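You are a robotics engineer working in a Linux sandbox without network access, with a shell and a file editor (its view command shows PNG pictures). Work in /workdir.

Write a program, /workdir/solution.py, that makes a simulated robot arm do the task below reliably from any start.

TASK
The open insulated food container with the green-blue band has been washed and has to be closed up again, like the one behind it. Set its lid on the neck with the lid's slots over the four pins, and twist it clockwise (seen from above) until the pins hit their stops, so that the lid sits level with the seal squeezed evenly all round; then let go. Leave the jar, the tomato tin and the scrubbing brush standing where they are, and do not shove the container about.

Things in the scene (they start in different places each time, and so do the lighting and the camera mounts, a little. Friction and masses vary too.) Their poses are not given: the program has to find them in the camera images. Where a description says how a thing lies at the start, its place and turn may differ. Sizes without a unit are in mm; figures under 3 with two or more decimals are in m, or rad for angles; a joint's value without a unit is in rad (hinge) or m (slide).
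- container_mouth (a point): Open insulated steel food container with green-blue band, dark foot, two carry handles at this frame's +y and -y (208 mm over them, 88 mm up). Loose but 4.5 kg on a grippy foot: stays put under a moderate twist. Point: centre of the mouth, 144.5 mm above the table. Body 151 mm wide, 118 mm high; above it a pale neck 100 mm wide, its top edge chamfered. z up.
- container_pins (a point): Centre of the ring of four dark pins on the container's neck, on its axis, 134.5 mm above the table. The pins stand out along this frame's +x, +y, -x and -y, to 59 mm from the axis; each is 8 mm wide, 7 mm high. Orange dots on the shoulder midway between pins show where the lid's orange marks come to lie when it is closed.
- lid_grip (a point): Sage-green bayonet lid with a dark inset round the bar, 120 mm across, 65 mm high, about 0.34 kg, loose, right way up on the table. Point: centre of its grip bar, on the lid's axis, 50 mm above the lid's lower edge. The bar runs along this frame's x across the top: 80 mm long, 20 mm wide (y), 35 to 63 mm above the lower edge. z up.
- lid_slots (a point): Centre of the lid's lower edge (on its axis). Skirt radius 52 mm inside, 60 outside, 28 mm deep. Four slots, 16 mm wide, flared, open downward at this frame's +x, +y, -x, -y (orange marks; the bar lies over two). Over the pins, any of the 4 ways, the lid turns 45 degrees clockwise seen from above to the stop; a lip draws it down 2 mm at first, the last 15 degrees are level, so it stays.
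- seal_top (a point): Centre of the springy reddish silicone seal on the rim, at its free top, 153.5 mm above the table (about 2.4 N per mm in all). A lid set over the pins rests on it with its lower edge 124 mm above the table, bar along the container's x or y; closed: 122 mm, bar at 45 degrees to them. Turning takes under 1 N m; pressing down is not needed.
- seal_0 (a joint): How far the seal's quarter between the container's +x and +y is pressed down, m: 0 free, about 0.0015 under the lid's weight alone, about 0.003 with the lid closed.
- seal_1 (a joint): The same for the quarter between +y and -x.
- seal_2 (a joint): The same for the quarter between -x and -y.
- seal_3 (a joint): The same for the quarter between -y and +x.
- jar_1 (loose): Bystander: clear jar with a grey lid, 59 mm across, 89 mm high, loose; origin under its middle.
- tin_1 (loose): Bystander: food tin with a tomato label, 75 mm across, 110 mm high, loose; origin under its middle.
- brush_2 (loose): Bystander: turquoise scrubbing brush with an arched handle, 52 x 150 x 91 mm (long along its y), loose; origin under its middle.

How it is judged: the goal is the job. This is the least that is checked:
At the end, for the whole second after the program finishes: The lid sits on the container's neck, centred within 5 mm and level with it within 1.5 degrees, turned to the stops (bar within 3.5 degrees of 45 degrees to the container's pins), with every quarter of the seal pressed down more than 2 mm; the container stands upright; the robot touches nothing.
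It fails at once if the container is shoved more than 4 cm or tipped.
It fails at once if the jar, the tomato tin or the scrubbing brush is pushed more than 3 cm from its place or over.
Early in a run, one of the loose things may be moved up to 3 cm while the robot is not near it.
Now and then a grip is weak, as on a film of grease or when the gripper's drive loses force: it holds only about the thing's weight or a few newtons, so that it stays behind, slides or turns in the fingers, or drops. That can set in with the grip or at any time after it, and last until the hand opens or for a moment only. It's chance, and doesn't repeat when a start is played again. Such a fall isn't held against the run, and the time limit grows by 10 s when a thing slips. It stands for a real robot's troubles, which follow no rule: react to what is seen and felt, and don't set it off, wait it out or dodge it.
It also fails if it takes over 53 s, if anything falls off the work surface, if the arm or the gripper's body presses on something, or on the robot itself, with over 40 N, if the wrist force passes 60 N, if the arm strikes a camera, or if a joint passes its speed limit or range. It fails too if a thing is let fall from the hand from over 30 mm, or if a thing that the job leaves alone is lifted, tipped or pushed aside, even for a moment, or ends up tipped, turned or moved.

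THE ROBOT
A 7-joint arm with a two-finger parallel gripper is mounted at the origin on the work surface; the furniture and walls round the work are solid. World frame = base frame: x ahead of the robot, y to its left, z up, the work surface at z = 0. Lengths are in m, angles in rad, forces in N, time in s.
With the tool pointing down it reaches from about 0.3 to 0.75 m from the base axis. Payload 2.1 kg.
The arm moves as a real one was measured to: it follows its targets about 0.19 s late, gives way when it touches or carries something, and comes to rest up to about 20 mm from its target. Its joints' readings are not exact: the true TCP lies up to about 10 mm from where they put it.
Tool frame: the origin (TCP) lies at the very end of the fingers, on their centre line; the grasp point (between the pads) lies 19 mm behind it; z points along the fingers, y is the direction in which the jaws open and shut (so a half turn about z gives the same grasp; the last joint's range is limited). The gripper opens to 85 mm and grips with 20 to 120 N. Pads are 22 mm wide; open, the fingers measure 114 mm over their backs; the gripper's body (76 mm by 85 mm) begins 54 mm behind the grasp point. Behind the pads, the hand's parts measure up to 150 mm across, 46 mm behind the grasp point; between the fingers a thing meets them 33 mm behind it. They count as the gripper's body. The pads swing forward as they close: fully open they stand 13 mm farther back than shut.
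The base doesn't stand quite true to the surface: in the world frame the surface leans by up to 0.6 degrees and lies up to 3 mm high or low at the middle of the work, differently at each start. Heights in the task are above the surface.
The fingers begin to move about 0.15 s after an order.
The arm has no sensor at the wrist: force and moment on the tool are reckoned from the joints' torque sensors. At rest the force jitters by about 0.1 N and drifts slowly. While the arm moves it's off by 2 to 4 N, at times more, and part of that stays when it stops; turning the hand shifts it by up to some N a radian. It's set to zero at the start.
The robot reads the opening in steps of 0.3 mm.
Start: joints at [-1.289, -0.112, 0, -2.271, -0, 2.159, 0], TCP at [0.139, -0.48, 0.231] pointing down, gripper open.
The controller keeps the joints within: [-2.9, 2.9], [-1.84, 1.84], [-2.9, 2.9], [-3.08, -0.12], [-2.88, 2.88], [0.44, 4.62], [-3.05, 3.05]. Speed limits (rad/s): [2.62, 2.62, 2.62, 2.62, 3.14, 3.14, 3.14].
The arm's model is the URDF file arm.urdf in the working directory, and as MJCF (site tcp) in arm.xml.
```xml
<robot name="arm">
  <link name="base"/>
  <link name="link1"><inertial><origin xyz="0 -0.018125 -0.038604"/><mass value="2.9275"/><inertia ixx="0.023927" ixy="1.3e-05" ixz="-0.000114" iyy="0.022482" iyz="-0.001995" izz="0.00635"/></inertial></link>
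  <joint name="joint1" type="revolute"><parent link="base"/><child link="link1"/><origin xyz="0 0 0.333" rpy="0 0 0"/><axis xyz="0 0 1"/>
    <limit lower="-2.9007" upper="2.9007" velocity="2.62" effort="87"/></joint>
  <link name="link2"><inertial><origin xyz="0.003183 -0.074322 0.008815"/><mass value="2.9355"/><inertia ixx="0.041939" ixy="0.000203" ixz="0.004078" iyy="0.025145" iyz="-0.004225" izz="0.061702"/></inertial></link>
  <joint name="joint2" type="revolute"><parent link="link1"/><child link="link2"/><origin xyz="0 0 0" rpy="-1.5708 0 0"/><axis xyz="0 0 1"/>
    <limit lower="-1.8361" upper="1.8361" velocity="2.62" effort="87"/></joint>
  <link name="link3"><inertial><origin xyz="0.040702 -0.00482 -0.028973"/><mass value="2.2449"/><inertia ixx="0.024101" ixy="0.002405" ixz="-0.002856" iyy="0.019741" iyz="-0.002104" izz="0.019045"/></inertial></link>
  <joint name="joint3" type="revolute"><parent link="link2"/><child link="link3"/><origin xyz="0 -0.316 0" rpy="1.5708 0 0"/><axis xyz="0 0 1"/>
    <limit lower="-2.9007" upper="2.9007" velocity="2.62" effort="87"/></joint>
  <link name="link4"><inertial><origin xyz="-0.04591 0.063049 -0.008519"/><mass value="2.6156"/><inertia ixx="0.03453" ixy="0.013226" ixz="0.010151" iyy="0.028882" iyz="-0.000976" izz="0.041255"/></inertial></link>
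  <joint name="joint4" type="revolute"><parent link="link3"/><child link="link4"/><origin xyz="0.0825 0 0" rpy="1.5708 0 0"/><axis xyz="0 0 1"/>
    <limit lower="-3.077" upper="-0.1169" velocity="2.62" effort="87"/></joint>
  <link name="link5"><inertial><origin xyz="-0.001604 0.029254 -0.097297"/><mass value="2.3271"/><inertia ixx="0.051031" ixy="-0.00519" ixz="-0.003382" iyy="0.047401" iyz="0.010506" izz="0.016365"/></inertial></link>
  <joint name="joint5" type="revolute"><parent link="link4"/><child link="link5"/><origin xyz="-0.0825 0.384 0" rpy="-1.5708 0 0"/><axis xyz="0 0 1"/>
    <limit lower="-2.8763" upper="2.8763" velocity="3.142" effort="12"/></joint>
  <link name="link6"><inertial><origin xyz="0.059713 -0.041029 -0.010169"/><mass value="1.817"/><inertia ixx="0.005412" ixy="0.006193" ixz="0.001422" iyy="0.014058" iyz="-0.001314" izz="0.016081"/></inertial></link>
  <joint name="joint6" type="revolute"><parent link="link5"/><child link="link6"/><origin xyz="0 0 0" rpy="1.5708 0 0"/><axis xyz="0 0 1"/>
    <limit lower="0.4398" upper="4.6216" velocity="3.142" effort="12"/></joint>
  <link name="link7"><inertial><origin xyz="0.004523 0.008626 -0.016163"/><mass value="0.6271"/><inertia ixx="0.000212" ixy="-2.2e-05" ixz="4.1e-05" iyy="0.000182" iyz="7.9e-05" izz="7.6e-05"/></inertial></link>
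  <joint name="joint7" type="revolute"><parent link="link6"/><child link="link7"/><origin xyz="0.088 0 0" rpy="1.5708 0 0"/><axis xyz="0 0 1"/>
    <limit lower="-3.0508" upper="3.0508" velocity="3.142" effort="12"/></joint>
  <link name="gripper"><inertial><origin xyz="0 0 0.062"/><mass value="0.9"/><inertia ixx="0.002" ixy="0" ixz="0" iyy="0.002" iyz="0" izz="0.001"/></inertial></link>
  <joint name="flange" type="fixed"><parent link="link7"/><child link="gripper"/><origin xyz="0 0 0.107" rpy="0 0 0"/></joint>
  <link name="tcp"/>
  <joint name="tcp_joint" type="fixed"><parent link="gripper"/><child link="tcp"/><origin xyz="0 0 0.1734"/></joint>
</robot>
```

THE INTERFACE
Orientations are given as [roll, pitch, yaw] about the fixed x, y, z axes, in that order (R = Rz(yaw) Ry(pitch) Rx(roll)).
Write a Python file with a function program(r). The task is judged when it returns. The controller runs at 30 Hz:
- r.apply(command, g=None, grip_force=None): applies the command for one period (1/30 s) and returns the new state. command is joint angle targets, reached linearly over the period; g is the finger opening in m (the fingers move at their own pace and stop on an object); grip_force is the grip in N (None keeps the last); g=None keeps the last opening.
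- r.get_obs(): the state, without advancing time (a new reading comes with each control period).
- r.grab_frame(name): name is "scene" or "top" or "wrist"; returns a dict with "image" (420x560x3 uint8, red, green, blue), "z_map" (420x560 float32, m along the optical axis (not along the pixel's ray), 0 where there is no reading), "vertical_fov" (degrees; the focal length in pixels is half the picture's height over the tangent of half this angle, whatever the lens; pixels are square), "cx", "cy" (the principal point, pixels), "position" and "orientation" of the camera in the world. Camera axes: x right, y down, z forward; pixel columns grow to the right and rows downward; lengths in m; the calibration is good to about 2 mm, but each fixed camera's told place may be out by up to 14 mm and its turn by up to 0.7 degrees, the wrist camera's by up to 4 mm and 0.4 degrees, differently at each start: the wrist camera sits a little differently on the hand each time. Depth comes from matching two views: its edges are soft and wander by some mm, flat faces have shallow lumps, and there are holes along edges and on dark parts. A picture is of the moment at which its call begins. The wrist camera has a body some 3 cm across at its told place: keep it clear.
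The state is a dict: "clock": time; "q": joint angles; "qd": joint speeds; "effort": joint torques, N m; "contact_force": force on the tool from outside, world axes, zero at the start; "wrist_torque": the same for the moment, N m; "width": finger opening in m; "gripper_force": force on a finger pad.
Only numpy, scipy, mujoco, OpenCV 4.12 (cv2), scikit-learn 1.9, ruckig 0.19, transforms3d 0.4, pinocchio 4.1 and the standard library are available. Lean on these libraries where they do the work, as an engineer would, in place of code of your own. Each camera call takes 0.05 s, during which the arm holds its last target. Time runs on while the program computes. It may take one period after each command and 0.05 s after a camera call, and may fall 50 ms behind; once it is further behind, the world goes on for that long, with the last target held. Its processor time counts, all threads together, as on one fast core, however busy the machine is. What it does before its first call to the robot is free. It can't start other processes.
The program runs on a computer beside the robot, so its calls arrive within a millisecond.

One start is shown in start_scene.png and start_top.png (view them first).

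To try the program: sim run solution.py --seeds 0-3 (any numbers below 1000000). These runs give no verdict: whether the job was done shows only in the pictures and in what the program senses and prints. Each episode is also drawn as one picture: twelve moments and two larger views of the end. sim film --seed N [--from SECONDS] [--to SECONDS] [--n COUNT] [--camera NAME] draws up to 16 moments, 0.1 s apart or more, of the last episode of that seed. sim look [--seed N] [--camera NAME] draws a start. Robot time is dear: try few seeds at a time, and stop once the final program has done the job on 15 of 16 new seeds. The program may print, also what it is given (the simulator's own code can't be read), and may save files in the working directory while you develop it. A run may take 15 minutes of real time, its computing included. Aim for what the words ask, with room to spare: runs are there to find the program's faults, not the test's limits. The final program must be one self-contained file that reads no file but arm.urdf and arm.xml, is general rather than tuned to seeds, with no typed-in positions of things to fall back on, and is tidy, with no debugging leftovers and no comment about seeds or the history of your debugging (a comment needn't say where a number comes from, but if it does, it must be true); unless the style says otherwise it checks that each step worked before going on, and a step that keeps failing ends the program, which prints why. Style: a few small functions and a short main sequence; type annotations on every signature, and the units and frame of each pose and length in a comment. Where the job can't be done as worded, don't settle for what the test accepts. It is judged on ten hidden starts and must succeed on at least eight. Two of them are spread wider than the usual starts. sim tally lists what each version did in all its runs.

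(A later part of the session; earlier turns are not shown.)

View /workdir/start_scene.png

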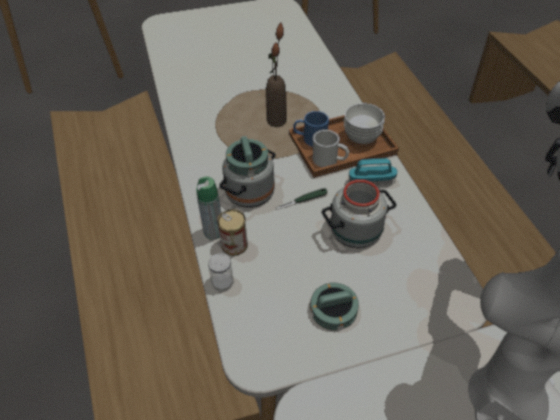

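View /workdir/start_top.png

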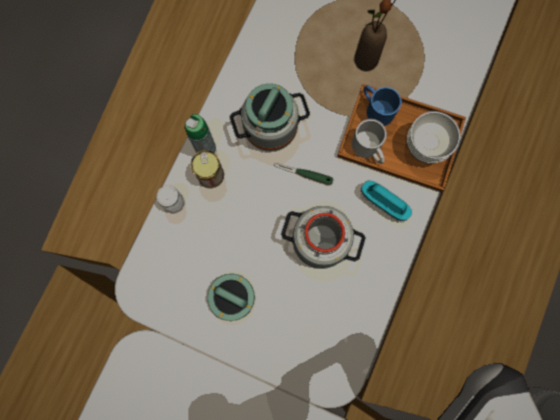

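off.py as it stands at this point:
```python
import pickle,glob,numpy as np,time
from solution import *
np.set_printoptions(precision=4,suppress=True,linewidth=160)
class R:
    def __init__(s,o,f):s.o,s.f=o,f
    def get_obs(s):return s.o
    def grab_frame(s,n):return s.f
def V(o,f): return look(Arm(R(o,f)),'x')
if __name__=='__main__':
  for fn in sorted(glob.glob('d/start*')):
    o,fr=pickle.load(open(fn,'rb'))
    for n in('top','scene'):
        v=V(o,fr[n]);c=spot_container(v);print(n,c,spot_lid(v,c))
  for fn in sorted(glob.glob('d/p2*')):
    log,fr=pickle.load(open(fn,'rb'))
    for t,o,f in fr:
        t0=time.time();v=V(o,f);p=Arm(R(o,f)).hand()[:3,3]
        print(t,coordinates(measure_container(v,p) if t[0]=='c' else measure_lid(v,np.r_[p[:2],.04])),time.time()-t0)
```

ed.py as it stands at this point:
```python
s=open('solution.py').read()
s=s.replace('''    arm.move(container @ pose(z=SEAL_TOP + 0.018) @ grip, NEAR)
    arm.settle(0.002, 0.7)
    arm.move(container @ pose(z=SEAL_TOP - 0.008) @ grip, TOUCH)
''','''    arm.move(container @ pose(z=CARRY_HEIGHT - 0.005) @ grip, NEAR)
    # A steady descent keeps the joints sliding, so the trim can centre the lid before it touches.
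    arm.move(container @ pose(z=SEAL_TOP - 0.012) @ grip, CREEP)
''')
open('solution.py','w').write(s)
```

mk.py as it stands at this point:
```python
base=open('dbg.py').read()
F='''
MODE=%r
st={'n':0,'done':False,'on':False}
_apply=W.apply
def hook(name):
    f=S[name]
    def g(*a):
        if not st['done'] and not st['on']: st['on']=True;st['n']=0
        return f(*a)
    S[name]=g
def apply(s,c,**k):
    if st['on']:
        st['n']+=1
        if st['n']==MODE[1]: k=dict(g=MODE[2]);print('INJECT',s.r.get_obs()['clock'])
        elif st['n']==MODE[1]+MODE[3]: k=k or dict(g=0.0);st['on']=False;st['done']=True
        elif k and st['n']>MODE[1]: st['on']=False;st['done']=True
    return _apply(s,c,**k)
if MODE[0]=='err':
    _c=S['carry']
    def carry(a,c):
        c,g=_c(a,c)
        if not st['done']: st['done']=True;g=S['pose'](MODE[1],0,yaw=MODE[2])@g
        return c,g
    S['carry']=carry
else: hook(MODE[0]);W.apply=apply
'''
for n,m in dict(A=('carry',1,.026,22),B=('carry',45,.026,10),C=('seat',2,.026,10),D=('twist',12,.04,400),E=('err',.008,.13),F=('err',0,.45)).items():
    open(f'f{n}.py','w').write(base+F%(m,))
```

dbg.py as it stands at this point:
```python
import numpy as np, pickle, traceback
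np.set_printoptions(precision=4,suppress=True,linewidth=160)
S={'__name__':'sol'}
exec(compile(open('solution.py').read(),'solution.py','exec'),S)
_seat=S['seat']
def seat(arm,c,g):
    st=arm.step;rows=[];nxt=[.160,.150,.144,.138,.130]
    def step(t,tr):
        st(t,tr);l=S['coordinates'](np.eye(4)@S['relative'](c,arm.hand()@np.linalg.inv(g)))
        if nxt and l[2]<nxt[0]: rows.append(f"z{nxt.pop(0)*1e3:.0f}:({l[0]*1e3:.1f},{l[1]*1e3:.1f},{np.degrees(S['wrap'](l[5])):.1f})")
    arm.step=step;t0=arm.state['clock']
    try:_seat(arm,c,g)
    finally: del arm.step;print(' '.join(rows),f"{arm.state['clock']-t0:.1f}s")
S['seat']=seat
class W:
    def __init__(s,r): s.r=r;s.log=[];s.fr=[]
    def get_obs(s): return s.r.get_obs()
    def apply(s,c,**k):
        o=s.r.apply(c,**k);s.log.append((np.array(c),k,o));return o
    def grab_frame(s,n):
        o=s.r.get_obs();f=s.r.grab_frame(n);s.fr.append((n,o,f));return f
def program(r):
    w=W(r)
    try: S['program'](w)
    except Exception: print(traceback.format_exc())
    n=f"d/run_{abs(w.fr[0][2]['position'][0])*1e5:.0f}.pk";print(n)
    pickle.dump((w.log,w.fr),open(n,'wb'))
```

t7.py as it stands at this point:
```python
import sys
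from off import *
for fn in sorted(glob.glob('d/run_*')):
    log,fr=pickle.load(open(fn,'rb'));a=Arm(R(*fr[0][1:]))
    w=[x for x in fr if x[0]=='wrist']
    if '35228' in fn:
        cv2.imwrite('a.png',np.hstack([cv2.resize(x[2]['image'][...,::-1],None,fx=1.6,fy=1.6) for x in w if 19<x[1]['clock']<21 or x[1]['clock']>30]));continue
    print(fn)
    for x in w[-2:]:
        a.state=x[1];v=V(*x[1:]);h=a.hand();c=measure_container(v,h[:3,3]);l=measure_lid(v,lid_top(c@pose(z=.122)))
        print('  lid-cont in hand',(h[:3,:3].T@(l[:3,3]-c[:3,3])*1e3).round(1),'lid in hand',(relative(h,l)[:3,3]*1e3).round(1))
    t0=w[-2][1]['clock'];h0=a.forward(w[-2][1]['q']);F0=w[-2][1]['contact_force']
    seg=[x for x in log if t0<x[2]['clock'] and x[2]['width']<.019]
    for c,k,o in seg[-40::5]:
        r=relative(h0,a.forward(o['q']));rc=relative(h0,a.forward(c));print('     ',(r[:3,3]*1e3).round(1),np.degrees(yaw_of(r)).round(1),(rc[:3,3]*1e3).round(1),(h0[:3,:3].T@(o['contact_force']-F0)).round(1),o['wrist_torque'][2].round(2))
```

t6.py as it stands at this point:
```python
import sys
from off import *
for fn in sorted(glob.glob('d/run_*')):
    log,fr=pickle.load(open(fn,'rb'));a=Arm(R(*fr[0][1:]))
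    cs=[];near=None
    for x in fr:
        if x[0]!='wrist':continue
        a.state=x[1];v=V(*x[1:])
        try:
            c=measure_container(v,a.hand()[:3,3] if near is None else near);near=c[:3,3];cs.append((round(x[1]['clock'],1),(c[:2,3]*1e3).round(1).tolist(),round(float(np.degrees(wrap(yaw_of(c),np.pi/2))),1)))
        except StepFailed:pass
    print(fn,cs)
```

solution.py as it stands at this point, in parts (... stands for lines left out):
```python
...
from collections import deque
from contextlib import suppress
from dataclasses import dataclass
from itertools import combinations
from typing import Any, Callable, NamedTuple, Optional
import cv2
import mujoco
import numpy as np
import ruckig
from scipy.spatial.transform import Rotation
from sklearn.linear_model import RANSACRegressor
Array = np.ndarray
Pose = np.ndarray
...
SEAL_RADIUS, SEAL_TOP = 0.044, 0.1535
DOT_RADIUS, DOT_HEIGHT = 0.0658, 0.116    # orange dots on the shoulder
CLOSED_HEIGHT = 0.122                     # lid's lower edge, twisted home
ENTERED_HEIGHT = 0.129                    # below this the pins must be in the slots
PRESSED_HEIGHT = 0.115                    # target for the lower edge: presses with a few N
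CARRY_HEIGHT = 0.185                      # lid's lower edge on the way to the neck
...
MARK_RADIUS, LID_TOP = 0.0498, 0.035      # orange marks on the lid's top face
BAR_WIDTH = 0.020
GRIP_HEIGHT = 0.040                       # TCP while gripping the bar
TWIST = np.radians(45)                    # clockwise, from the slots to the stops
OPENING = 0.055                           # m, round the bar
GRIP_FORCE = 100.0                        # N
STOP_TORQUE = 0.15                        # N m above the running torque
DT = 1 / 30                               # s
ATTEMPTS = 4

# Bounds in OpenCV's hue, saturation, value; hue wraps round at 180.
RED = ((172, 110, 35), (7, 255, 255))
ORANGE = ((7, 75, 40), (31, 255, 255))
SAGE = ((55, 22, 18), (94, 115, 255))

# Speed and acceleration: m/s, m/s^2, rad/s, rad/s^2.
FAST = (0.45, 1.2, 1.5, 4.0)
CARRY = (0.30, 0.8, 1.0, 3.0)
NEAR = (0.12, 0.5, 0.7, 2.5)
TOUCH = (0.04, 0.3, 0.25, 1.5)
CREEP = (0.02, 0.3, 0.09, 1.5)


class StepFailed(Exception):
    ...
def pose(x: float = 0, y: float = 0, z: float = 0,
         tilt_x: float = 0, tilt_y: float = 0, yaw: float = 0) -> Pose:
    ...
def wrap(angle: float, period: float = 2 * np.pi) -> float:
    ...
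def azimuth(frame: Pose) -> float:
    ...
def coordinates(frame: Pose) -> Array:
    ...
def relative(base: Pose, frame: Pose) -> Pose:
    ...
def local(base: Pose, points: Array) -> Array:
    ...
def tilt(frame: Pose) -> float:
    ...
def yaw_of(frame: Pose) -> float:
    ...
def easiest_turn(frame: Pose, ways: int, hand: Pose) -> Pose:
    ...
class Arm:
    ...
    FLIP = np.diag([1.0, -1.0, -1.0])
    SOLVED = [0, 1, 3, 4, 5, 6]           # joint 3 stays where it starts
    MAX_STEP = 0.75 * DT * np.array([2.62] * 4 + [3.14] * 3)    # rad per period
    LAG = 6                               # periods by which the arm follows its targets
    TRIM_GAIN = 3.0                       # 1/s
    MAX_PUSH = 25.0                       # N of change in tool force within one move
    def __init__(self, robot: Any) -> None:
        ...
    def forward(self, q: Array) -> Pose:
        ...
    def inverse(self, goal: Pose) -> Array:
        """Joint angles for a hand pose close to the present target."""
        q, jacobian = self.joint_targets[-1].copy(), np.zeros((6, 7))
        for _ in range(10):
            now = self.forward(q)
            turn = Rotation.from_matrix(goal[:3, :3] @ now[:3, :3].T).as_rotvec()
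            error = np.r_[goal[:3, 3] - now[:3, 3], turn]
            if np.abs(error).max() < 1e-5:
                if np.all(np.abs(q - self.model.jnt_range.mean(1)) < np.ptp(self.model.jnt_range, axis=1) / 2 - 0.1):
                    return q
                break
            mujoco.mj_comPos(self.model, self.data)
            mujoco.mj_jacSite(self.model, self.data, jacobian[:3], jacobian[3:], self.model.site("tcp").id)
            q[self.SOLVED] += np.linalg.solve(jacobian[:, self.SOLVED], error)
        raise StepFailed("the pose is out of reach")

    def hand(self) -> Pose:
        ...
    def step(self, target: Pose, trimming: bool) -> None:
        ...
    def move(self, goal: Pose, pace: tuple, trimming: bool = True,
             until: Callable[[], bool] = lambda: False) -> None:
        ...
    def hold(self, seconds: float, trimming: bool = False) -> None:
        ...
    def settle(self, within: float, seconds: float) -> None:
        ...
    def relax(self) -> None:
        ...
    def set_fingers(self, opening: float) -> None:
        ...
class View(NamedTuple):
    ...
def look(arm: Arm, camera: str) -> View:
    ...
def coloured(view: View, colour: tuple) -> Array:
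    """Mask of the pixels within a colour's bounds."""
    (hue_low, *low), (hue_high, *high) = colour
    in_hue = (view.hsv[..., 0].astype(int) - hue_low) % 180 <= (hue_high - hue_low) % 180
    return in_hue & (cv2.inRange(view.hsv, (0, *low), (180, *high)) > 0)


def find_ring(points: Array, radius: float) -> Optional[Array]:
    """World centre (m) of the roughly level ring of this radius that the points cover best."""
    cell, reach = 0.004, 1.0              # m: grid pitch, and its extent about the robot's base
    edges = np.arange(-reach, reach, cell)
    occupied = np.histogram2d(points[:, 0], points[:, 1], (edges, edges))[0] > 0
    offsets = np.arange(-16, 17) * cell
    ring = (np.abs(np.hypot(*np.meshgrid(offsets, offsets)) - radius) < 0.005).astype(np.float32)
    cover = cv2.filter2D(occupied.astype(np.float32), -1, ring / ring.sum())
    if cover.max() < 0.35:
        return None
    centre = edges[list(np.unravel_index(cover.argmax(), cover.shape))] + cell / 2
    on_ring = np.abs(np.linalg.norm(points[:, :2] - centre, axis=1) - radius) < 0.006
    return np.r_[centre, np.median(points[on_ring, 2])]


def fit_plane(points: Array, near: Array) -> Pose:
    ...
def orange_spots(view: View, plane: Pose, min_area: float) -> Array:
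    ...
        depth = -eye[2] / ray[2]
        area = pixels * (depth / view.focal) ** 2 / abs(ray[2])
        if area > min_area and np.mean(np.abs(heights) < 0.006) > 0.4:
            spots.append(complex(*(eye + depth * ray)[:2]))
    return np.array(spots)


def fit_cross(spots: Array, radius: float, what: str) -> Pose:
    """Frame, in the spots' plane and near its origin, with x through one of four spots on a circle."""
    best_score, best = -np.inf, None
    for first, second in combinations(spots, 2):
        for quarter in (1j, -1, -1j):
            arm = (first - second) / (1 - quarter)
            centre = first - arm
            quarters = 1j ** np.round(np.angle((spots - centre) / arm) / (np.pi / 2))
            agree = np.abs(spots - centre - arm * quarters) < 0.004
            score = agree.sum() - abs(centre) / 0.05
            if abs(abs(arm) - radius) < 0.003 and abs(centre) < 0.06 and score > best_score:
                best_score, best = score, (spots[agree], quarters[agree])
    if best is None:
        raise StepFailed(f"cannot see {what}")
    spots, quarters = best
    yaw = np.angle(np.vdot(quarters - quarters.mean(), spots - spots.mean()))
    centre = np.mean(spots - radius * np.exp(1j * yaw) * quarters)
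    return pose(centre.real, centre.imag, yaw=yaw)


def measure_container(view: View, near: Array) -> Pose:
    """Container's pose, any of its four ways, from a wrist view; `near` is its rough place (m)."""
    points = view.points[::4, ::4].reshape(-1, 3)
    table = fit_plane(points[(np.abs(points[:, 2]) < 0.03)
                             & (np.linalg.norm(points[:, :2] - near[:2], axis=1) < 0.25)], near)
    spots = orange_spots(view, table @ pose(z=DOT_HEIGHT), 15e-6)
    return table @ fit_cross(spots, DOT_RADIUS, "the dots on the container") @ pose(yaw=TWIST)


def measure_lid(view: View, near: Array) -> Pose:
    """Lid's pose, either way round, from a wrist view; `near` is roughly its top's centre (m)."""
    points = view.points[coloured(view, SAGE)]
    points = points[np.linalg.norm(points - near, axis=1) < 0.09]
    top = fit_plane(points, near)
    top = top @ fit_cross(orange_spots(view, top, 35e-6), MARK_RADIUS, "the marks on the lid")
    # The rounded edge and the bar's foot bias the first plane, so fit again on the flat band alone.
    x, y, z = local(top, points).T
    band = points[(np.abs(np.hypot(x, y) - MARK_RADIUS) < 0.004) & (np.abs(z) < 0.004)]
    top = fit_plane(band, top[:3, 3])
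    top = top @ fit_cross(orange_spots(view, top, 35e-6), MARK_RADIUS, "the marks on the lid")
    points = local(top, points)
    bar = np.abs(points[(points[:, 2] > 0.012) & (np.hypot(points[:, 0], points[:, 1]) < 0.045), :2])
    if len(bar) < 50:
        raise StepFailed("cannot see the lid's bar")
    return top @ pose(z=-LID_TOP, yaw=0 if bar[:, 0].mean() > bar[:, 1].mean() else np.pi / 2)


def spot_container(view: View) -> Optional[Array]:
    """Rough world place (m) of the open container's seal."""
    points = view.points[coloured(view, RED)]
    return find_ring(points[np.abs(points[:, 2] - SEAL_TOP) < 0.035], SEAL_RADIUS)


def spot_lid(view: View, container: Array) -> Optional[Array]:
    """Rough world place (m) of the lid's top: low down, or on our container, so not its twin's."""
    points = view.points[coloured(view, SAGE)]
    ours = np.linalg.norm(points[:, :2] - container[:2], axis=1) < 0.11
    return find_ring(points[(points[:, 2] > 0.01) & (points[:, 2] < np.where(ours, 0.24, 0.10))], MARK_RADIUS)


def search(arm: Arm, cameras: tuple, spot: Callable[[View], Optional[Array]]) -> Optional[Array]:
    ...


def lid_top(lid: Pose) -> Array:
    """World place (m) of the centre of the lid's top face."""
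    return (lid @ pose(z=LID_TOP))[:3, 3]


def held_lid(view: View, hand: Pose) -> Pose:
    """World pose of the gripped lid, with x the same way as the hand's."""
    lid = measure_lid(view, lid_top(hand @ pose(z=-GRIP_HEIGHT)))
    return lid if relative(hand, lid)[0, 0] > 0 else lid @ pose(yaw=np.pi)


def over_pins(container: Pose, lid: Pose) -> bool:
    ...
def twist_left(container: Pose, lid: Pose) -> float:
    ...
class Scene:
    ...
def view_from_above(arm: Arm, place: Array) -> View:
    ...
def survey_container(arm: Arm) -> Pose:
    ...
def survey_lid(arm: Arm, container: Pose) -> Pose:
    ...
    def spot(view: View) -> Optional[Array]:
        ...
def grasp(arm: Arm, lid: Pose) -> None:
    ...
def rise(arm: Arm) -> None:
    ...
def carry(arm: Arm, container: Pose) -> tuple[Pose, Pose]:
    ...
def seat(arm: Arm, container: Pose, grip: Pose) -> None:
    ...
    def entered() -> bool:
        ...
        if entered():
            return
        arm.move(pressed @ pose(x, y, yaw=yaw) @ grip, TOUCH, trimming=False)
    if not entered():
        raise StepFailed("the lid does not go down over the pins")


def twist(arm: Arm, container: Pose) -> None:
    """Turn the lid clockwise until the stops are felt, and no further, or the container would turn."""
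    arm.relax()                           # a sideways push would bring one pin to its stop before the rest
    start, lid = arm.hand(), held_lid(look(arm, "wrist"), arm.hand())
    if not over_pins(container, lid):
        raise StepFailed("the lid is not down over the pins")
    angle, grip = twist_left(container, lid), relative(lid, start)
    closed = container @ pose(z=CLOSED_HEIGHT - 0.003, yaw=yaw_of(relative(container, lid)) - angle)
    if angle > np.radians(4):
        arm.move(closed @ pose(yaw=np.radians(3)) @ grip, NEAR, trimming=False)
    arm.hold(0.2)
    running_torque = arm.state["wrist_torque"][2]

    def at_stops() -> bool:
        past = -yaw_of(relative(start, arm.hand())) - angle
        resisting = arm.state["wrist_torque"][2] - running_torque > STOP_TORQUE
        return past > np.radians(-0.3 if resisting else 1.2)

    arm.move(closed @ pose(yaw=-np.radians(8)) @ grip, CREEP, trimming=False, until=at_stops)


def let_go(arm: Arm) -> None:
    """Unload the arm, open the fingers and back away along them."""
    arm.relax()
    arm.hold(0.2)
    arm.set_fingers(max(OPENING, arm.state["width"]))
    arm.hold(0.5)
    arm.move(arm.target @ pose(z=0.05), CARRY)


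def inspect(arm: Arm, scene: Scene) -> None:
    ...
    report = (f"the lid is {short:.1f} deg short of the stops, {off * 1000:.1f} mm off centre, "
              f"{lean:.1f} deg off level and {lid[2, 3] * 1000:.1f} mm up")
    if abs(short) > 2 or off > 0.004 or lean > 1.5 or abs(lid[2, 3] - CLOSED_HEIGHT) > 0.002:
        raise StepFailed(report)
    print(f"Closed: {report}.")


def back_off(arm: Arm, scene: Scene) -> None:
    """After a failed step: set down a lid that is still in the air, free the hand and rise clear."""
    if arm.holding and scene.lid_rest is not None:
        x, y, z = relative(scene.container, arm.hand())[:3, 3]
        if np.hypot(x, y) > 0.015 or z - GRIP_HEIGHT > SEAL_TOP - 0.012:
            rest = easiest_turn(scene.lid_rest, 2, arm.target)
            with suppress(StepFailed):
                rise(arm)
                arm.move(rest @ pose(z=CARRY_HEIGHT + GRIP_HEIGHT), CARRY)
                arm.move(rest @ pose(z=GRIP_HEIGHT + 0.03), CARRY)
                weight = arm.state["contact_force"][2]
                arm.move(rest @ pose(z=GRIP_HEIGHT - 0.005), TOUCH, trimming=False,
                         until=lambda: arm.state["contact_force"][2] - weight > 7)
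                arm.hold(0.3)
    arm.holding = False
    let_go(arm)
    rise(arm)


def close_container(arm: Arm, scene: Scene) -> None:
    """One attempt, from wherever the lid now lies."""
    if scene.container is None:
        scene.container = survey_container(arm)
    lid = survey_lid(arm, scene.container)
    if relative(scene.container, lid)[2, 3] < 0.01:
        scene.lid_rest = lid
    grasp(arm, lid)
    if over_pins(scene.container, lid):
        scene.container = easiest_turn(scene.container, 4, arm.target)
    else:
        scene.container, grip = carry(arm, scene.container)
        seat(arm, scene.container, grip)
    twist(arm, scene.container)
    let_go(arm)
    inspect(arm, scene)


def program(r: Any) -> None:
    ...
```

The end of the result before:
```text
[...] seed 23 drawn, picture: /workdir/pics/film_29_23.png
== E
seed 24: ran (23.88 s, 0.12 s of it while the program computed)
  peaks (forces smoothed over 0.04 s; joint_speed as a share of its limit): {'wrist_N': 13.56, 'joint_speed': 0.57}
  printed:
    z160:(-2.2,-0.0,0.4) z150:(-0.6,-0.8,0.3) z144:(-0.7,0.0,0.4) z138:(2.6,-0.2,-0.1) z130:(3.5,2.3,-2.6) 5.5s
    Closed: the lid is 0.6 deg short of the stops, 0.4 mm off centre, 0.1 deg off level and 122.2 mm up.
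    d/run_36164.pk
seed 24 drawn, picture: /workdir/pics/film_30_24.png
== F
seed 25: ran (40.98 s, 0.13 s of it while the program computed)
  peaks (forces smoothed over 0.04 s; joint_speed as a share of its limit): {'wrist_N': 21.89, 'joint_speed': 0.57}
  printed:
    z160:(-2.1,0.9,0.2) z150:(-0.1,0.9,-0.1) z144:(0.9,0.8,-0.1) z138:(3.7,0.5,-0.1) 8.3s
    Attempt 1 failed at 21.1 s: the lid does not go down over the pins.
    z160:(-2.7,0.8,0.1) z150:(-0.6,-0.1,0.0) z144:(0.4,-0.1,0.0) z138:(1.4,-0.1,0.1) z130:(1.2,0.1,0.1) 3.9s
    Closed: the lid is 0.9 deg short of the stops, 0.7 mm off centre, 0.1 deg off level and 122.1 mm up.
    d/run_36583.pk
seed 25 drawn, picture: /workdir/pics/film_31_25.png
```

```bash
cd /workdir; cat > t8.py <<'E'
from off import *
log,fr=pickle.load(open('d/run_37380.pk','rb'))
ims=[]
for n,o,f in fr:
    if 9<o['clock']<17:
        v=V(o,f);print(n,o['clock'],spot_lid(v,spot_container(V(*fr[0][1:]))),Arm(R(o,f)).hand()[:3,3]);ims.append(f['image'][...,::-1])
print(spot_lid(V(*fr[0][1:]),spot_container(V(*fr[0][1:]))))
cv2.imwrite('a.png',np.hstack(ims[:4]))
E
python t8.py
```

View /workdir/a.png

```text
top 10.5167 [ 0.638  -0.394   0.0624] [0.5027 0.1693 0.259 ]
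wrist 12.9333 None [ 0.6423 -0.3873  0.2123]
top 14.4167 [0.494  0.158  0.0425] [ 0.6444 -0.3895  0.2554]
wrist 16.5667 [0.506  0.174  0.0393] [0.4897 0.1545 0.2362]
[0.49   0.182  0.0417]
```

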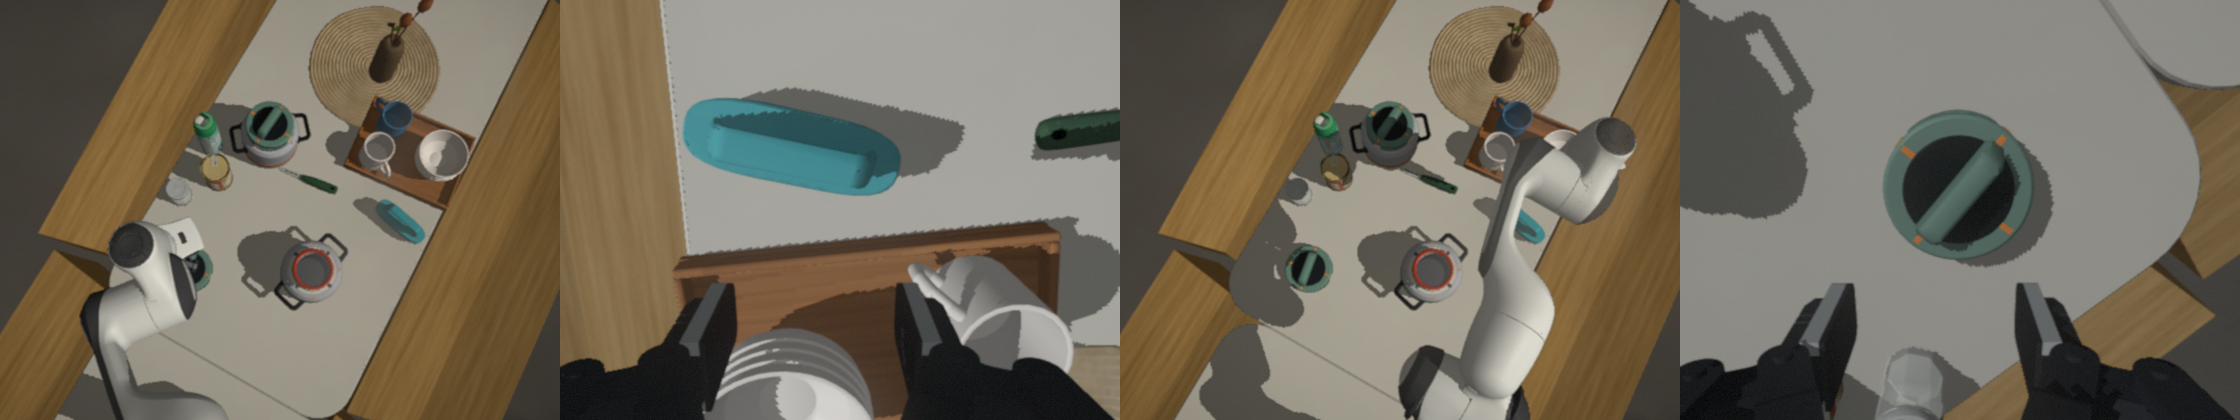

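```bash
cd /workdir; cat > t9.py <<'E'
from off import *
import solution as S
def cover(points,radius):
    cell=.004;edges=np.arange(-1,1,cell);occ=np.histogram2d(points[:,0],points[:,1],(edges,edges))[0]>0
    of=np.arange(-16,17)*cell;ring=(np.abs(np.hypot(*np.meshgrid(of,of))-radius)<.005).astype('f4')
    c=cv2.filter2D(occ.astype('f4'),-1,ring/ring.sum());i,j=np.unravel_index(c.argmax(),c.shape);m=c.max();c[max(i-30,0):i+30,max(j-30,0):j+30]=0
    return round(float(m),2),round(float(c.max()),2),edges[[i,j]]
fs=[(fn,pickle.load(open(fn,'rb'))[1][0]) for fn in glob.glob('d/run_*')+glob.glob('old/run_*')]
fs+=[('scene',('s',)+(lambda x:(x[0],x[1]['scene']))(pickle.load(open(fn,'rb')))) for fn in glob.glob('d/start*')]
for fn,x in fs:
    v=V(*x[1:]);p=v.points[coloured(v,RED)];out=[cover(p[abs(p[:,2]-.1535)<.035],.044)[:2]]
    for col in (SAGE,((55,22,18),(90,90,255))):
        p=v.points[coloured(v,col)];c=cover(p[(p[:,2]>.01)&(p[:,2]<.1)],.05);out.append(c[:2])
    k=(abs(np.linalg.norm(v.points[...,:2]-c[2],axis=2)-.05)<.004)&coloured(v,((40,10,10),(110,200,255)))
    print(fn,out,np.percentile(v.hsv[k],[10,90],axis=0).T.ravel())
E
python t9.py
```

```text
d/run_37843.pk [(0.85, 0.0), (0.93, 0.25), (0.93, 0.18)] [ 70.   73.   44.   52.   88.1 157. ]
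d/run_36164.pk [(0.78, 0.0), (0.93, 0.13), (0.93, 0.09)] [ 68.3  77.   29.3  56.   63.  151. ]
d/run_35276.pk [(0.82, 0.0), (0.9, 0.24), (0.9, 0.17)] [ 63.3  72.   41.3  60.   54.6 110. ]
d/run_38714.pk [(0.87, 0.0), (0.92, 0.24), (0.92, 0.24)] [ 73.   76.   47.6  53.  114.  135. ]
d/run_37380.pk [(0.85, 0.0), (0.91, 0.39), (0.91, 0.35)] [ 69.9  75.   45.   63.   45.  120. ]
d/run_36583.pk [(0.76, 0.0), (0.9, 0.15), (0.9, 0.11)] [ 55.4  73.6  28.   55.   82.  131. ]
old/run_36421.pk [(0.86, 0.0), (0.93, 0.25), (0.93, 0.13)] [ 70.  73.  47.  52. 131. 155.]
old/run_37491.pk [(0.68, 0.0), (0.87, 0.22), (0.87, 0.22)] [ 67.   70.   37.   43.  129.9 148. ]
old/run_35563.pk [(0.87, 0.0), (0.92, 0.26), (0.92, 0.19)] [ 60.  66.  39.  49.  73. 157.]
old/run_36478.pk [(0.87, 0.0), (0.92, 0.26), (0.92, 0.16)] [ 69.7  76.   33.   50.   86.  148. ]
old/run_38321.pk [(0.82, 0.0), (0.95, 0.12), (0.95, 0.11)] [ 72.  74.  53.  58. 145. 158.]
old/run_35228.pk [(0.84, 0.0), (0.91, 0.1), (0.91, 0.1)] [ 65.  71.  43.  53.  80. 154.]
old/run_36641.pk [(0.81, 0.0), (0.94, 0.27), (0.94, 0.27)] [ 71.  76.  31.  47.  78. 142.]
old/run_36405.pk [(0.7, 0.0), (0.93, 0.25), (0.93, 0.11)] [ 71.   76.   41.   57.   67.4 127. ]
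scene [(0.63, 0.0), (0.79, 0.2), (0.79, 0.17)] [ 76.   82.   36.   51.   78.8 116. ]
scene [(0.55, 0.0), (0.84, 0.25), (0.84, 0.23)] [ 73.  84.  28.  52.  54. 114.]
scene [(0.56, 0.0), (0.87, 0.31), (0.87, 0.22)] [ 63.   76.   28.   48.   61.  121.1]
scene [(0.62, 0.0), (0.82, 0.38), (0.82, 0.16)] [ 73.  82.  22.  43.  76. 119.]
```

```bash
cd /workdir; cat > ed.py <<'E'
s=open('solution.py').read()
def rep(a,b):
    global s
    assert a in s,a
    s=s.replace(a,b)
rep("SAGE = ((55, 22, 18), (94, 115, 255))","SAGE = ((50, 20, 18), (92, 100, 255))")
rep('''def find_ring(points: Array, radius: float) -> Optional[Array]:
    """World centre (m) of the roughly level ring of this radius that the points cover best."""''','''def find_ring(points: Array, radius: float, min_cover: float) -> Optional[Array]:
    """World centre (m) of the level ring of this radius (m) that the points cover best, if well enough."""''')
rep("cover.max() < 0.35","cover.max() < min_cover")
rep("< 0.035], SEAL_RADIUS)","< 0.035], SEAL_RADIUS, 0.35)")
rep('''    return find_ring(points[(points[:, 2] > 0.01) & (points[:, 2] < np.where(ours, 0.24, 0.10))], MARK_RADIUS)''',
'''    in_range = (points[:, 2] > 0.01) & (points[:, 2] < np.where(ours, 0.24, 0.10))
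    return find_ring(points[in_range], MARK_RADIUS, 0.55)''')
a=s.index("def fit_cross");b=s.index("def measure_container")
import re
s=s[:a]+re.sub(r'\barm\b','spoke',s[a:b])+s[b:]
rep('''                if np.all(np.abs(q - self.model.jnt_range.mean(1)) < np.ptp(self.model.jnt_range, axis=1) / 2 - 0.1):
''','''                lower, upper = self.model.jnt_range.T
                if np.all((lower + 0.1 < q) & (q < upper - 0.1)):
''')
rep("def held_lid(","def lid_at_hand(");s=s.replace("held_lid(","lid_at_hand(")
rep('"""World pose of the gripped lid, with x the same way as the hand\'s."""','"""World pose of the lid at the fingertips of a hand pose, with x the same way as the hand\'s."""')
a=s.index("def back_off");b=s.index("def close_container")
s=s[:a]+'''def set_down(arm: Arm, rest: Pose) -> None:
    """Carry the lid back to the pose it rested in, and lower it until the table takes it."""
    rest = easiest_turn(rest, 2, arm.target)
    rise(arm)
    arm.move(rest @ pose(z=CARRY_HEIGHT + GRIP_HEIGHT), CARRY)
    arm.move(rest @ pose(z=GRIP_HEIGHT + 0.03), CARRY)
    hanging = arm.state["contact_force"][2]
    arm.move(rest @ pose(z=GRIP_HEIGHT - 0.005), TOUCH, trimming=False,
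             until=lambda: arm.state["contact_force"][2] - hanging > 7)
    arm.hold(0.3)


def back_off(arm: Arm, scene: Scene) -> None:
    """After a failed step: set down a lid that the neck does not hold, free the hand and rise clear."""
    if arm.holding and scene.lid_rest is not None:
        x, y, z = relative(scene.container, arm.hand())[:3, 3]
        if np.hypot(x, y) > 0.015 or z - GRIP_HEIGHT > SEAL_TOP - 0.012:
            try:
                set_down(arm, scene.lid_rest)
            except StepFailed:
                if arm.holding:
                    raise
    let_go(arm)
    rise(arm)


'''+s[b:]
rep('''    arm.relax()
    arm.hold(0.2)
    arm.set_fingers''','''    arm.holding = False
    arm.relax()
    arm.hold(0.2)
    arm.set_fingers''')
rep("[2, 3] < 0.01:\n        scene.lid_rest","[2, 3] < 0.02 and tilt(lid) < np.radians(5):\n        scene.lid_rest")
open('solution.py','w').write(s)
E
python ed.py; python mk.py
python - <<'E'
from off import *
o,fr=pickle.load(open(glob.glob('d/start*')[0],'rb'))
class RR(R):
    def apply(s,c,**k): s.qs.append(c);s.o=dict(s.o,q=c);return s.o
for g in [(.3,.3,.27),(.33,.25,.27),(.3,0,.27),(.74,0,.27),(.7,.25,.27)]:
    r=RR(o,None);r.qs=[];a=Arm(r)
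    try: a.move(pose(*g,yaw=np.arctan2(g[1],g[0])),FAST,trimming=False);q=np.array(r.qs);print(g,q.min(0),abs(np.diff(q,axis=0)).max(0)*30)
    except StepFailed as e:print(g,e)
E
rm d/run_*; sim run fA.py --seeds 20; sim run dbg.py --seeds 30-37 | grep -v drawn
```

```text
(0.3, 0.3, 0.27) [-1.2889 -1.1133  0.     -2.9324 -0.      1.8166 -0.2559] [1.965  1.2925 0.     1.0506 0.0017 0.6286 0.7735]
(0.33, 0.25, 0.27) [-1.2889 -1.0053  0.     -2.8878 -0.      1.8797 -0.2208] [1.816  1.2193 0.     1.016  0.0019 0.5222 0.6224]
(0.3, 0, 0.27) [-1.2889 -0.8857  0.     -2.808  -0.      1.9166 -0.1875] [1.6579 1.1607 0.     0.949  0.0018 0.446  0.463 ]
(0.74, 0, 0.27) [-1.2889 -0.2336  0.     -2.3782 -0.      1.733  -0.    ] [1.2459 1.3029 0.     1.965  0.0027 0.7217 0.3375]
(0.7, 0.25, 0.27) [-1.2889 -0.4237  0.     -2.5484 -0.      1.7209 -0.0035] [1.4074 1.415  0.     1.965  0.0028 0.7624 0.4525]
seed 20: ran (30.79 s, 0.12 s of it while the program computed)
  peaks (forces smoothed over 0.04 s; joint_speed as a share of its limit): {'wrist_N': 9.22, 'joint_speed': 0.58}
  printed:
    INJECT 8.05
    Attempt 1 failed at 9.1 s: the lid slipped out of the fingers.
    z160:(-2.8,-1.4,0.0) z150:(-1.7,-0.4,0.0) z144:(-1.0,0.1,0.1) z138:(-0.8,0.4,0.1) z130:(0.9,1.7,0.1) 3.9s
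    Closed: the lid is 0.4 deg short of the stops, 0.5 mm off centre, 0.2 deg off level and 122.3 mm up.
    d/run_37380.pk
seed 20 drawn, picture: /workdir/pics/film_32_20.png
1 run
seed 30: ran (22.65 s, 0.12 s of it while the program computed)
  peaks (forces smoothed over 0.04 s; joint_speed as a share of its limit): {'wrist_N': 8.98, 'joint_speed': 0.54}
  printed:
    z160:(-0.6,0.9,0.0) z150:(-0.7,1.1,0.1) z144:(-0.4,0.6,-0.0) z138:(0.3,0.2,-0.2) z130:(-0.0,0.1,-0.2) 3.9s
    Closed: the lid is 0.7 deg short of the stops, 0.9 mm off centre, 0.1 deg off level and 122.3 mm up.
    d/run_32670.pk
seed 31: ran (22.97 s, 0.14 s of it while the program computed)
  peaks (forces smoothed over 0.04 s; joint_speed as a share of its limit): {'wrist_N': 7.68, 'joint_speed': 0.45}
  printed:
    z160:(-2.8,-1.3,-0.0) z150:(-1.3,-0.8,-0.0) z144:(-0.1,-0.5,-0.0) z138:(1.3,0.0,-0.0) z130:(1.5,0.8,0.0) 3.8s
    Closed: the lid is 0.7 deg short of the stops, 0.4 mm off centre, 0.1 deg off level and 122.4 mm up.
    d/run_33614.pk
seed 32: ran (22.32 s, 0.15 s of it while the program computed)
  peaks (forces smoothed over 0.04 s; joint_speed as a share of its limit): {'wrist_N': 8.1, 'joint_speed': 0.59}
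  printed:
    z160:(-2.4,-1.3,0.1) z150:(-1.0,-0.6,0.1) z144:(0.2,-0.2,0.1) z138:(1.6,0.3,0.1) z130:(1.4,0.4,0.1) 3.9s
    Closed: the lid is 0.3 deg short of the stops, 0.3 mm off centre, 0.2 deg off level and 121.9 mm up.
    d/run_36356.pk
seed 33: ran (23.28 s, 0.15 s of it while the program computed)
  peaks (forces smoothed over 0.04 s; joint_speed as a share of its limit): {'wrist_N': 10.1, 'joint_speed': 0.57}
  printed:
    z160:(1.2,-0.9,0.3) z150:(0.9,1.2,0.3) z144:(1.3,0.4,0.3) z138:(1.5,-0.3,0.3) z130:(1.6,-0.1,0.4) 4.0s
    Closed: the lid is 1.8 deg short of the stops, 2.0 mm off centre, 0.1 deg off level and 121.8 mm up.
    d/run_38726.pk
seed 34: ran (22.99 s, 0.12 s of it while the program computed)
  peaks (forces smoothed over 0.04 s; joint_speed as a share of its limit): {'wrist_N': 6.43, 'joint_speed': 0.54}
  printed:
    z160:(-0.4,0.3,0.1) z150:(0.3,-0.4,0.1) z144:(0.2,-0.2,0.1) z138:(0.1,-0.2,0.1) z130:(-0.0,0.1,0.1) 3.8s
    Closed: the lid is 0.4 deg short of the stops, 0.2 mm off centre, 0.3 deg off level and 122.1 mm up.
    d/run_37210.pk
seed 35: ran (22.65 s, 0.12 s of it while the program computed)
  peaks (forces smoothed over 0.04 s; joint_speed as a share of its limit): {'wrist_N': 8.17, 'joint_speed': 0.5}
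  printed:
    z160:(-3.4,-0.0,-0.2) z150:(-1.3,-0.1,-0.2) z144:(0.7,0.4,-0.1) z138:(1.6,0.3,-0.1) z130:(1.6,0.4,-0.1) 3.9s
    Closed: the lid is 0.3 deg short of the stops, 0.5 mm off centre, 0.3 deg off level and 122.0 mm up.
    d/run_37244.pk
seed 36: ran (22.38 s, 0.12 s of it while the program computed)
  peaks (forces smoothed over 0.04 s; joint_speed as a share of its limit): {'wrist_N': 7.22, 'joint_speed': 0.58}
  printed:
    z160:(-1.0,0.8,0.0) z150:(0.0,0.5,-0.1) z144:(-0.0,0.2,-0.1) z138:(0.1,0.3,-0.1) z130:(-0.2,0.2,-0.1) 3.9s
    Closed: the lid is 0.2 deg short of the stops, 0.4 mm off centre, 0.2 deg off level and 121.8 mm up.
    d/run_35634.pk
seed 37: ran (22.76 s, 0.12 s of it while the program computed)
  peaks (forces smoothed over 0.04 s; joint_speed as a share of its limit): {'wrist_N': 8.01, 'joint_speed': 0.49}
  printed:
    z160:(-1.5,1.8,0.2) z150:(0.5,0.1,0.2) z144:(1.3,-0.4,0.2) z138:(0.8,0.2,0.2) z130:(0.7,0.4,0.2) 3.9s
    Closed: the lid is 0.6 deg short of the stops, 0.2 mm off centre, 0.1 deg off level and 122.2 mm up.
    d/run_38731.pk
8 run
```

```bash
cd /workdir; sed -i 's/for fn in sorted(glob.glob(.d\/run_\*.)):/for fn in sys.argv[1:]:/; s/seg\[-40::5\]/seg[::9]/' t7.py; python t7.py d/run_38726.pk d/run_32670.pk; python t6.py
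```

```text
d/run_38726.pk
  lid-cont in hand [  1.8  -1.5 122.4] lid in hand [  1.4  -0.4 -36.8]
  lid-cont in hand [ -1.3  -1.8 121.7] lid in hand [  -3.1   -2.6 -144.2]
      [ 0.  0. -0.] 0.0 [-0.  0. -0.] [ 0.1 -0.  -0. ] -0.09
      [-0. -0. -0.] -0.3 [-0.1  0.2 -0.3] [-0.2 -0.8 -1.2] 0.01
      [-0.6  0.3 -0.4] -8.6 [-0.5  0.7 -1.1] [-1.8  0.   0.3] 0.04
      [-1.   1.3 -1. ] -20.3 [-0.8  1.2 -1.9] [0.3 1.4 0.6] 0.09
      [-0.8  2.4 -1.5] -32.2 [-1.1  1.6 -2.6] [0.5 3.9 2.9] 0.11
      [-0.7  3.2 -1.7] -40.0 [-1.2  1.7 -2.8] [1.5 4.  3.3] 0.1
      [-0.6  3.3 -1.8] -40.9 [-1.2  1.7 -2.8] [1.5 4.  4. ] 0.13
      [-0.5  3.4 -1.8] -42.0 [-1.1  1.7 -2.8] [1.  3.  4.2] 0.1
      [-0.4  3.5 -1.8] -43.4 [-1.1  1.8 -2.8] [1.1 4.2 2.8] 0.25
      [-0.4  3.7 -1.8] -44.4 [-1.1  1.8 -2.8] [1.  3.3 2.4] 0.42
      [-0.3  3.8 -1.8] -45.6 [-0.4  3.7 -1.8] [-0.6  3.1  2.7] 0.26
d/run_32670.pk
  lid-cont in hand [  3.2   1.4 122.6] lid in hand [ -2.6  -0.6 -38.4]
  lid-cont in hand [  1.3   1.  122.1] lid in hand [  -0.3   -0.  -143.3]
      [-0. -0. -0.] 0.0 [-0. -0. -0.] [0.  0.1 0.2] 0.04
      [-0. -0. -0.] -0.3 [-0.2 -0.4 -0.5] [0.6 1.4 0.4] 0.09
      [-0.1 -0.1 -0.1] -8.6 [-0.7 -1.3 -1.5] [-0.9 -0.1  2.1] 0.25
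      [-0.5 -0.5 -0.6] -20.4 [-1.2 -2.1 -2.6] [-0.2 -1.8  1.8] 0.01
      [-1.  -0.9 -1. ] -32.3 [-1.6 -2.9 -3.6] [-1.7 -0.6  4. ] 0.3
      [-1.1 -1.  -1.1] -39.6 [-1.7 -3.  -3.7] [-1.6 -0.2  4. ] 0.05
      [-1.2 -1.  -1.1] -40.4 [-1.7 -3.  -3.7] [-2.4 -0.3  3.9] 0.3
      [-1.2 -1.1 -1.2] -41.4 [-1.8 -3.1 -3.7] [-2.4 -0.4  4.5] 0.32
      [-1.3 -1.2 -1.2] -43.0 [-1.8 -3.2 -3.7] [-1.3  0.3  3.8] 0.23
      [-1.5 -1.4 -1.3] -43.9 [-1.8 -3.2 -3.7] [-2.2  0.2  4.4] 0.61
      [-2.2 -2.  -1.6] -44.8 [-2.  -1.8 -1.5] [-2.4 -1.5  5.1] 0.56
d/run_32670.pk [(2.2, [433.2, 14.2], -38.3), (11.5, [432.1, 14.5], -38.3), (15.5, [432.3, 15.7], -38.2), (21.2, [431.7, 14.2], -38.3)]
d/run_33614.pk [(2.1, [555.0, -249.7], -40.4), (11.7, [556.1, -249.0], -40.4), (15.7, [556.5, -248.1], -40.2), (21.5, [556.0, -249.0], -40.4)]
d/run_35634.pk [(2.5, [419.5, 122.6], -29.2), (11.4, [420.3, 124.9], -29.2), (15.4, [420.3, 126.0], -29.0), (21.0, [420.1, 124.6], -29.2)]
d/run_36356.pk [(2.2, [597.4, -58.9], -18.1), (2.3, [597.2, -58.9], -18.1), (11.1, [596.1, -58.0], -18.0), (15.0, [596.1, -56.7], -18.0), (20.9, [595.7, -58.6], -18.1)]
d/run_37210.pk [(2.4, [460.3, 92.9], -32.6), (12.0, [460.2, 94.1], -32.4), (15.9, [460.3, 95.2], -32.4), (21.6, [460.4, 93.8], -32.5)]
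d/run_37244.pk [(2.1, [551.8, -217.5], -10.4), (11.4, [552.3, -216.9], -10.4), (15.3, [552.6, -215.5], -10.4), (21.2, [551.9, -217.2], -10.5)]
d/run_37380.pk [(1.9, [481.5, -144.0], -44.2), (19.6, [481.4, -143.0], -44.1), (23.5, [481.5, -141.5], -44.1), (29.4, [481.3, -143.4], -44.2)]
d/run_38726.pk [(1.9, [471.5, -169.4], -34.3), (12.1, [474.6, -174.4], -34.3), (16.2, [474.4, -173.9], -34.2), (21.8, [474.8, -176.0], -35.4)]
d/run_38731.pk [(1.9, [465.0, -286.9], 7.9), (11.6, [465.7, -287.2], 8.0), (15.6, [466.1, -286.5], 8.1), (21.3, [465.2, -287.4], 7.9)]
```

```bash
cd /workdir; cat > ed.py <<'E'
s=open('solution.py').read()
a=s.index("def twist(arm");b=s.index("def let_go")
s=s[:a]+'''def aim_twist(arm: Arm, container: Pose) -> tuple[Pose, Pose, float]:
    """Look at the gripped lid on the neck.

    Returns its target pose at the stops, the hand's pose in the lid frame and the turn left (rad).
    """
    arm.relax()
    hand, view = arm.hand(), look(arm, "wrist")
    lid, container = lid_at_hand(view, hand), recentre(view, container)
    if not over_pins(container, lid):
        raise StepFailed("the lid is not down over the pins")
    angle, on_neck = twist_left(container, lid), relative(container, lid)
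    # Off centre, one pin would meet its stop before the rest; aim past the axis to beat joint friction.
    x, y = -np.clip(on_neck[:2, 3], -0.003, 0.003)
    return container @ pose(x, y, CLOSED_HEIGHT - 0.003, yaw=yaw_of(on_neck) - angle), relative(lid, hand), angle


def twist(arm: Arm, container: Pose) -> None:
    """Turn the lid clockwise until the stops are felt, and no further, or the container would turn."""
    closed, grip, angle = aim_twist(arm, container)
    if angle > np.radians(12):
        arm.move(closed @ pose(yaw=np.radians(7)) @ grip, NEAR, trimming=False)
        arm.hold(0.3)
        closed, grip, angle = aim_twist(arm, container)
        if angle > np.radians(16):
            raise StepFailed("the lid did not turn with the hand")
    start = arm.hand()
    arm.move(closed @ pose(yaw=min(angle, np.radians(3))) @ grip, NEAR, trimming=False)
    arm.hold(0.2)
    running_torque = arm.state["wrist_torque"][2]

    def at_stops() -> bool:
        past = -yaw_of(relative(start, arm.hand())) - angle
        resisting = arm.state["wrist_torque"][2] - running_torque > STOP_TORQUE
        return past > np.radians(-0.3 if resisting else 1.2)

    arm.move(closed @ pose(yaw=-np.radians(8)) @ grip, CREEP, trimming=False, until=at_stops)


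'''+s[b:]
s=s.replace('''def measure_lid(''','''def recentre(view: View, container: Pose) -> Pose:
    """Container's pose, shifted onto those of its dots that a wrist view shows; one is enough."""
    spots = orange_spots(view, container @ pose(z=DOT_HEIGHT), MIN_DOT_AREA)
    dots = DOT_RADIUS * np.exp(1j * TWIST) * 1j ** np.arange(4)
    shifts = [spot - dot for spot in spots for dot in dots if abs(spot - dot) < 0.012]
    shift = np.mean(shifts) if shifts else 0j
    return container @ pose(shift.real, shift.imag)


def measure_lid(''',1)
s=s.replace("DOT_HEIGHT), 15e-6)","DOT_HEIGHT), MIN_DOT_AREA)").replace("top, 35e-6)","top, MIN_MARK_AREA)")
s=s.replace("\n# Speed and acc","MIN_DOT_AREA, MIN_MARK_AREA = 15e-6, 35e-6    # m^2; smaller spots are partly hidden\n\n# Speed and acc")
s=s.replace('''    top = top @ fit_cross(orange_spots(view, top, MIN_MARK_AREA), MARK_RADIUS, "the marks on the lid")
''','''    top = on_marks(top)
''').replace('''    points = view.points[coloured(view, SAGE)]
    points = points[np.linalg.norm(points - near''','''    def on_marks(plane: Pose) -> Pose:
        return plane @ fit_cross(orange_spots(view, plane, MIN_MARK_AREA), MARK_RADIUS, "the lid's marks")

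    points = view.points[coloured(view, SAGE)]
    points = points[np.linalg.norm(points - near''').replace('''    top = fit_plane(points, near)
    top = on_marks(top)
''','''    top = on_marks(fit_plane(points, near))
''').replace('''    top = fit_plane(band, top[:3, 3])
    top = on_marks(top)
''','''    top = on_marks(fit_plane(band, top[:3, 3]))
''')
open('solution.py','w').write(s)
E
python ed.py; python mk.py; rm d/run_*; sim run dbg.py --seeds 33 ; sim run dbg.py --seeds 3-5 | grep -v drawn; sim run fD.py --seeds 23; python t6.py
```

```text
seed 33: ran (24.1 s, 0.12 s of it while the program computed)
  peaks (forces smoothed over 0.04 s; joint_speed as a share of its limit): {'wrist_N': 8.94, 'joint_speed': 0.57}
  printed:
    z160:(1.2,-0.9,0.3) z150:(0.9,1.2,0.3) z144:(1.3,0.4,0.3) z138:(1.5,-0.3,0.3) z130:(1.6,-0.1,0.4) 4.0s
    Closed: the lid is 0.3 deg short of the stops, 0.3 mm off centre, 0.1 deg off level and 121.6 mm up.
    d/run_38726.pk
seed 33 drawn, picture: /workdir/pics/film_41_33.png
1 run
seed 3: ran (23.05 s, 0.2 s of it while the program computed)
  peaks (forces smoothed over 0.04 s; joint_speed as a share of its limit): {'wrist_N': 7.86, 'joint_speed': 0.48}
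  printed:
    z160:(-3.4,0.2,-0.2) z150:(-1.4,-0.0,-0.1) z144:(-0.0,0.2,-0.0) z138:(1.3,-0.3,-0.0) z130:(1.4,-0.0,0.0) 3.9s
    Closed: the lid is 0.6 deg short of the stops, 0.2 mm off centre, 0.1 deg off level and 121.9 mm up.
    d/run_36478.pk
seed 4: ran (23.04 s, 0.12 s of it while the program computed)
  peaks (forces smoothed over 0.04 s; joint_speed as a share of its limit): {'wrist_N': 8.02, 'joint_speed': 0.53}
  printed:
    z160:(-2.7,1.1,-0.3) z150:(-1.3,1.2,-0.2) z144:(-0.4,1.1,-0.2) z138:(1.0,1.0,-0.2) z130:(1.7,0.9,-0.3) 3.9s
    Closed: the lid is 0.7 deg short of the stops, 0.2 mm off centre, 0.1 deg off level and 121.9 mm up.
    d/run_38321.pk
seed 5: ran (32.2 s, 0.18 s of it while the program computed)
  peaks (forces smoothed over 0.04 s; joint_speed as a share of its limit): {'wrist_N': 6.19, 'joint_speed': 0.5}
  printed:
    Attempt 1 failed at 8.7 s: the lid slipped out of the fingers.
    z160:(-0.2,-0.8,-0.1) z150:(0.3,-0.1,-0.0) z144:(0.4,0.1,-0.0) z138:(0.5,0.2,-0.0) z130:(0.3,-0.0,-0.0) 3.9s
    Closed: the lid is 0.2 deg short of the stops, 0.4 mm off centre, 0.2 deg off level and 121.6 mm up.
    d/run_35228.pk
3 run
seed 23: ran (33.17 s, 0.12 s of it while the program computed)
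  peaks (forces smoothed over 0.04 s; joint_speed as a share of its limit): {'wrist_N': 6.32, 'joint_speed': 0.56}
  printed:
    z160:(-3.4,2.0,-0.0) z150:(-1.3,1.2,-0.1) z144:(-0.5,0.9,-0.1) z138:(1.8,0.1,-0.1) z130:(1.9,-0.0,-0.1) 3.8s
    INJECT 16.7667
    Attempt 1 failed at 18.2 s: the lid did not turn with the hand.
    Closed: the lid is 0.2 deg short of the stops, 0.5 mm off centre, 0.1 deg off level and 121.9 mm up.
    d/run_35276.pk
seed 23 drawn, picture: /workdir/pics/film_45_23.png
1 run
d/run_35228.pk [(1.9, [447.0, -246.1], 1.7), (19.9, [451.1, -244.5], 1.7), (23.9, [451.3, -243.9], 1.7), (30.8, [450.5, -245.2], 1.6)]
d/run_35276.pk [(2.8, [504.9, 237.8], -41.3), (12.4, [504.1, 238.3], -41.3), (16.3, [503.6, 238.7], -41.3), (21.2, [505.0, 237.6], -41.4), (22.5, [504.2, 237.8], -41.4), (25.1, [503.7, 238.6], -41.3), (31.8, [504.2, 237.9], -41.5)]
d/run_36478.pk [(2.0, [500.1, -223.6], 0.1), (10.9, [500.9, -223.7], 0.0), (14.9, [501.2, -222.5], 0.1), (21.6, [500.8, -224.1], -0.1)]
d/run_38321.pk [(2.4, [468.2, 53.6], 14.3), (11.2, [467.8, 53.1], 14.4), (15.2, [467.5, 54.5], 14.5), (21.6, [467.9, 52.8], 14.3)]
d/run_38726.pk [(1.9, [471.5, -169.4], -34.3), (12.1, [474.6, -174.4], -34.3), (16.1, [474.6, -173.7], -34.3), (22.7, [474.3, -175.4], -34.4)]
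```

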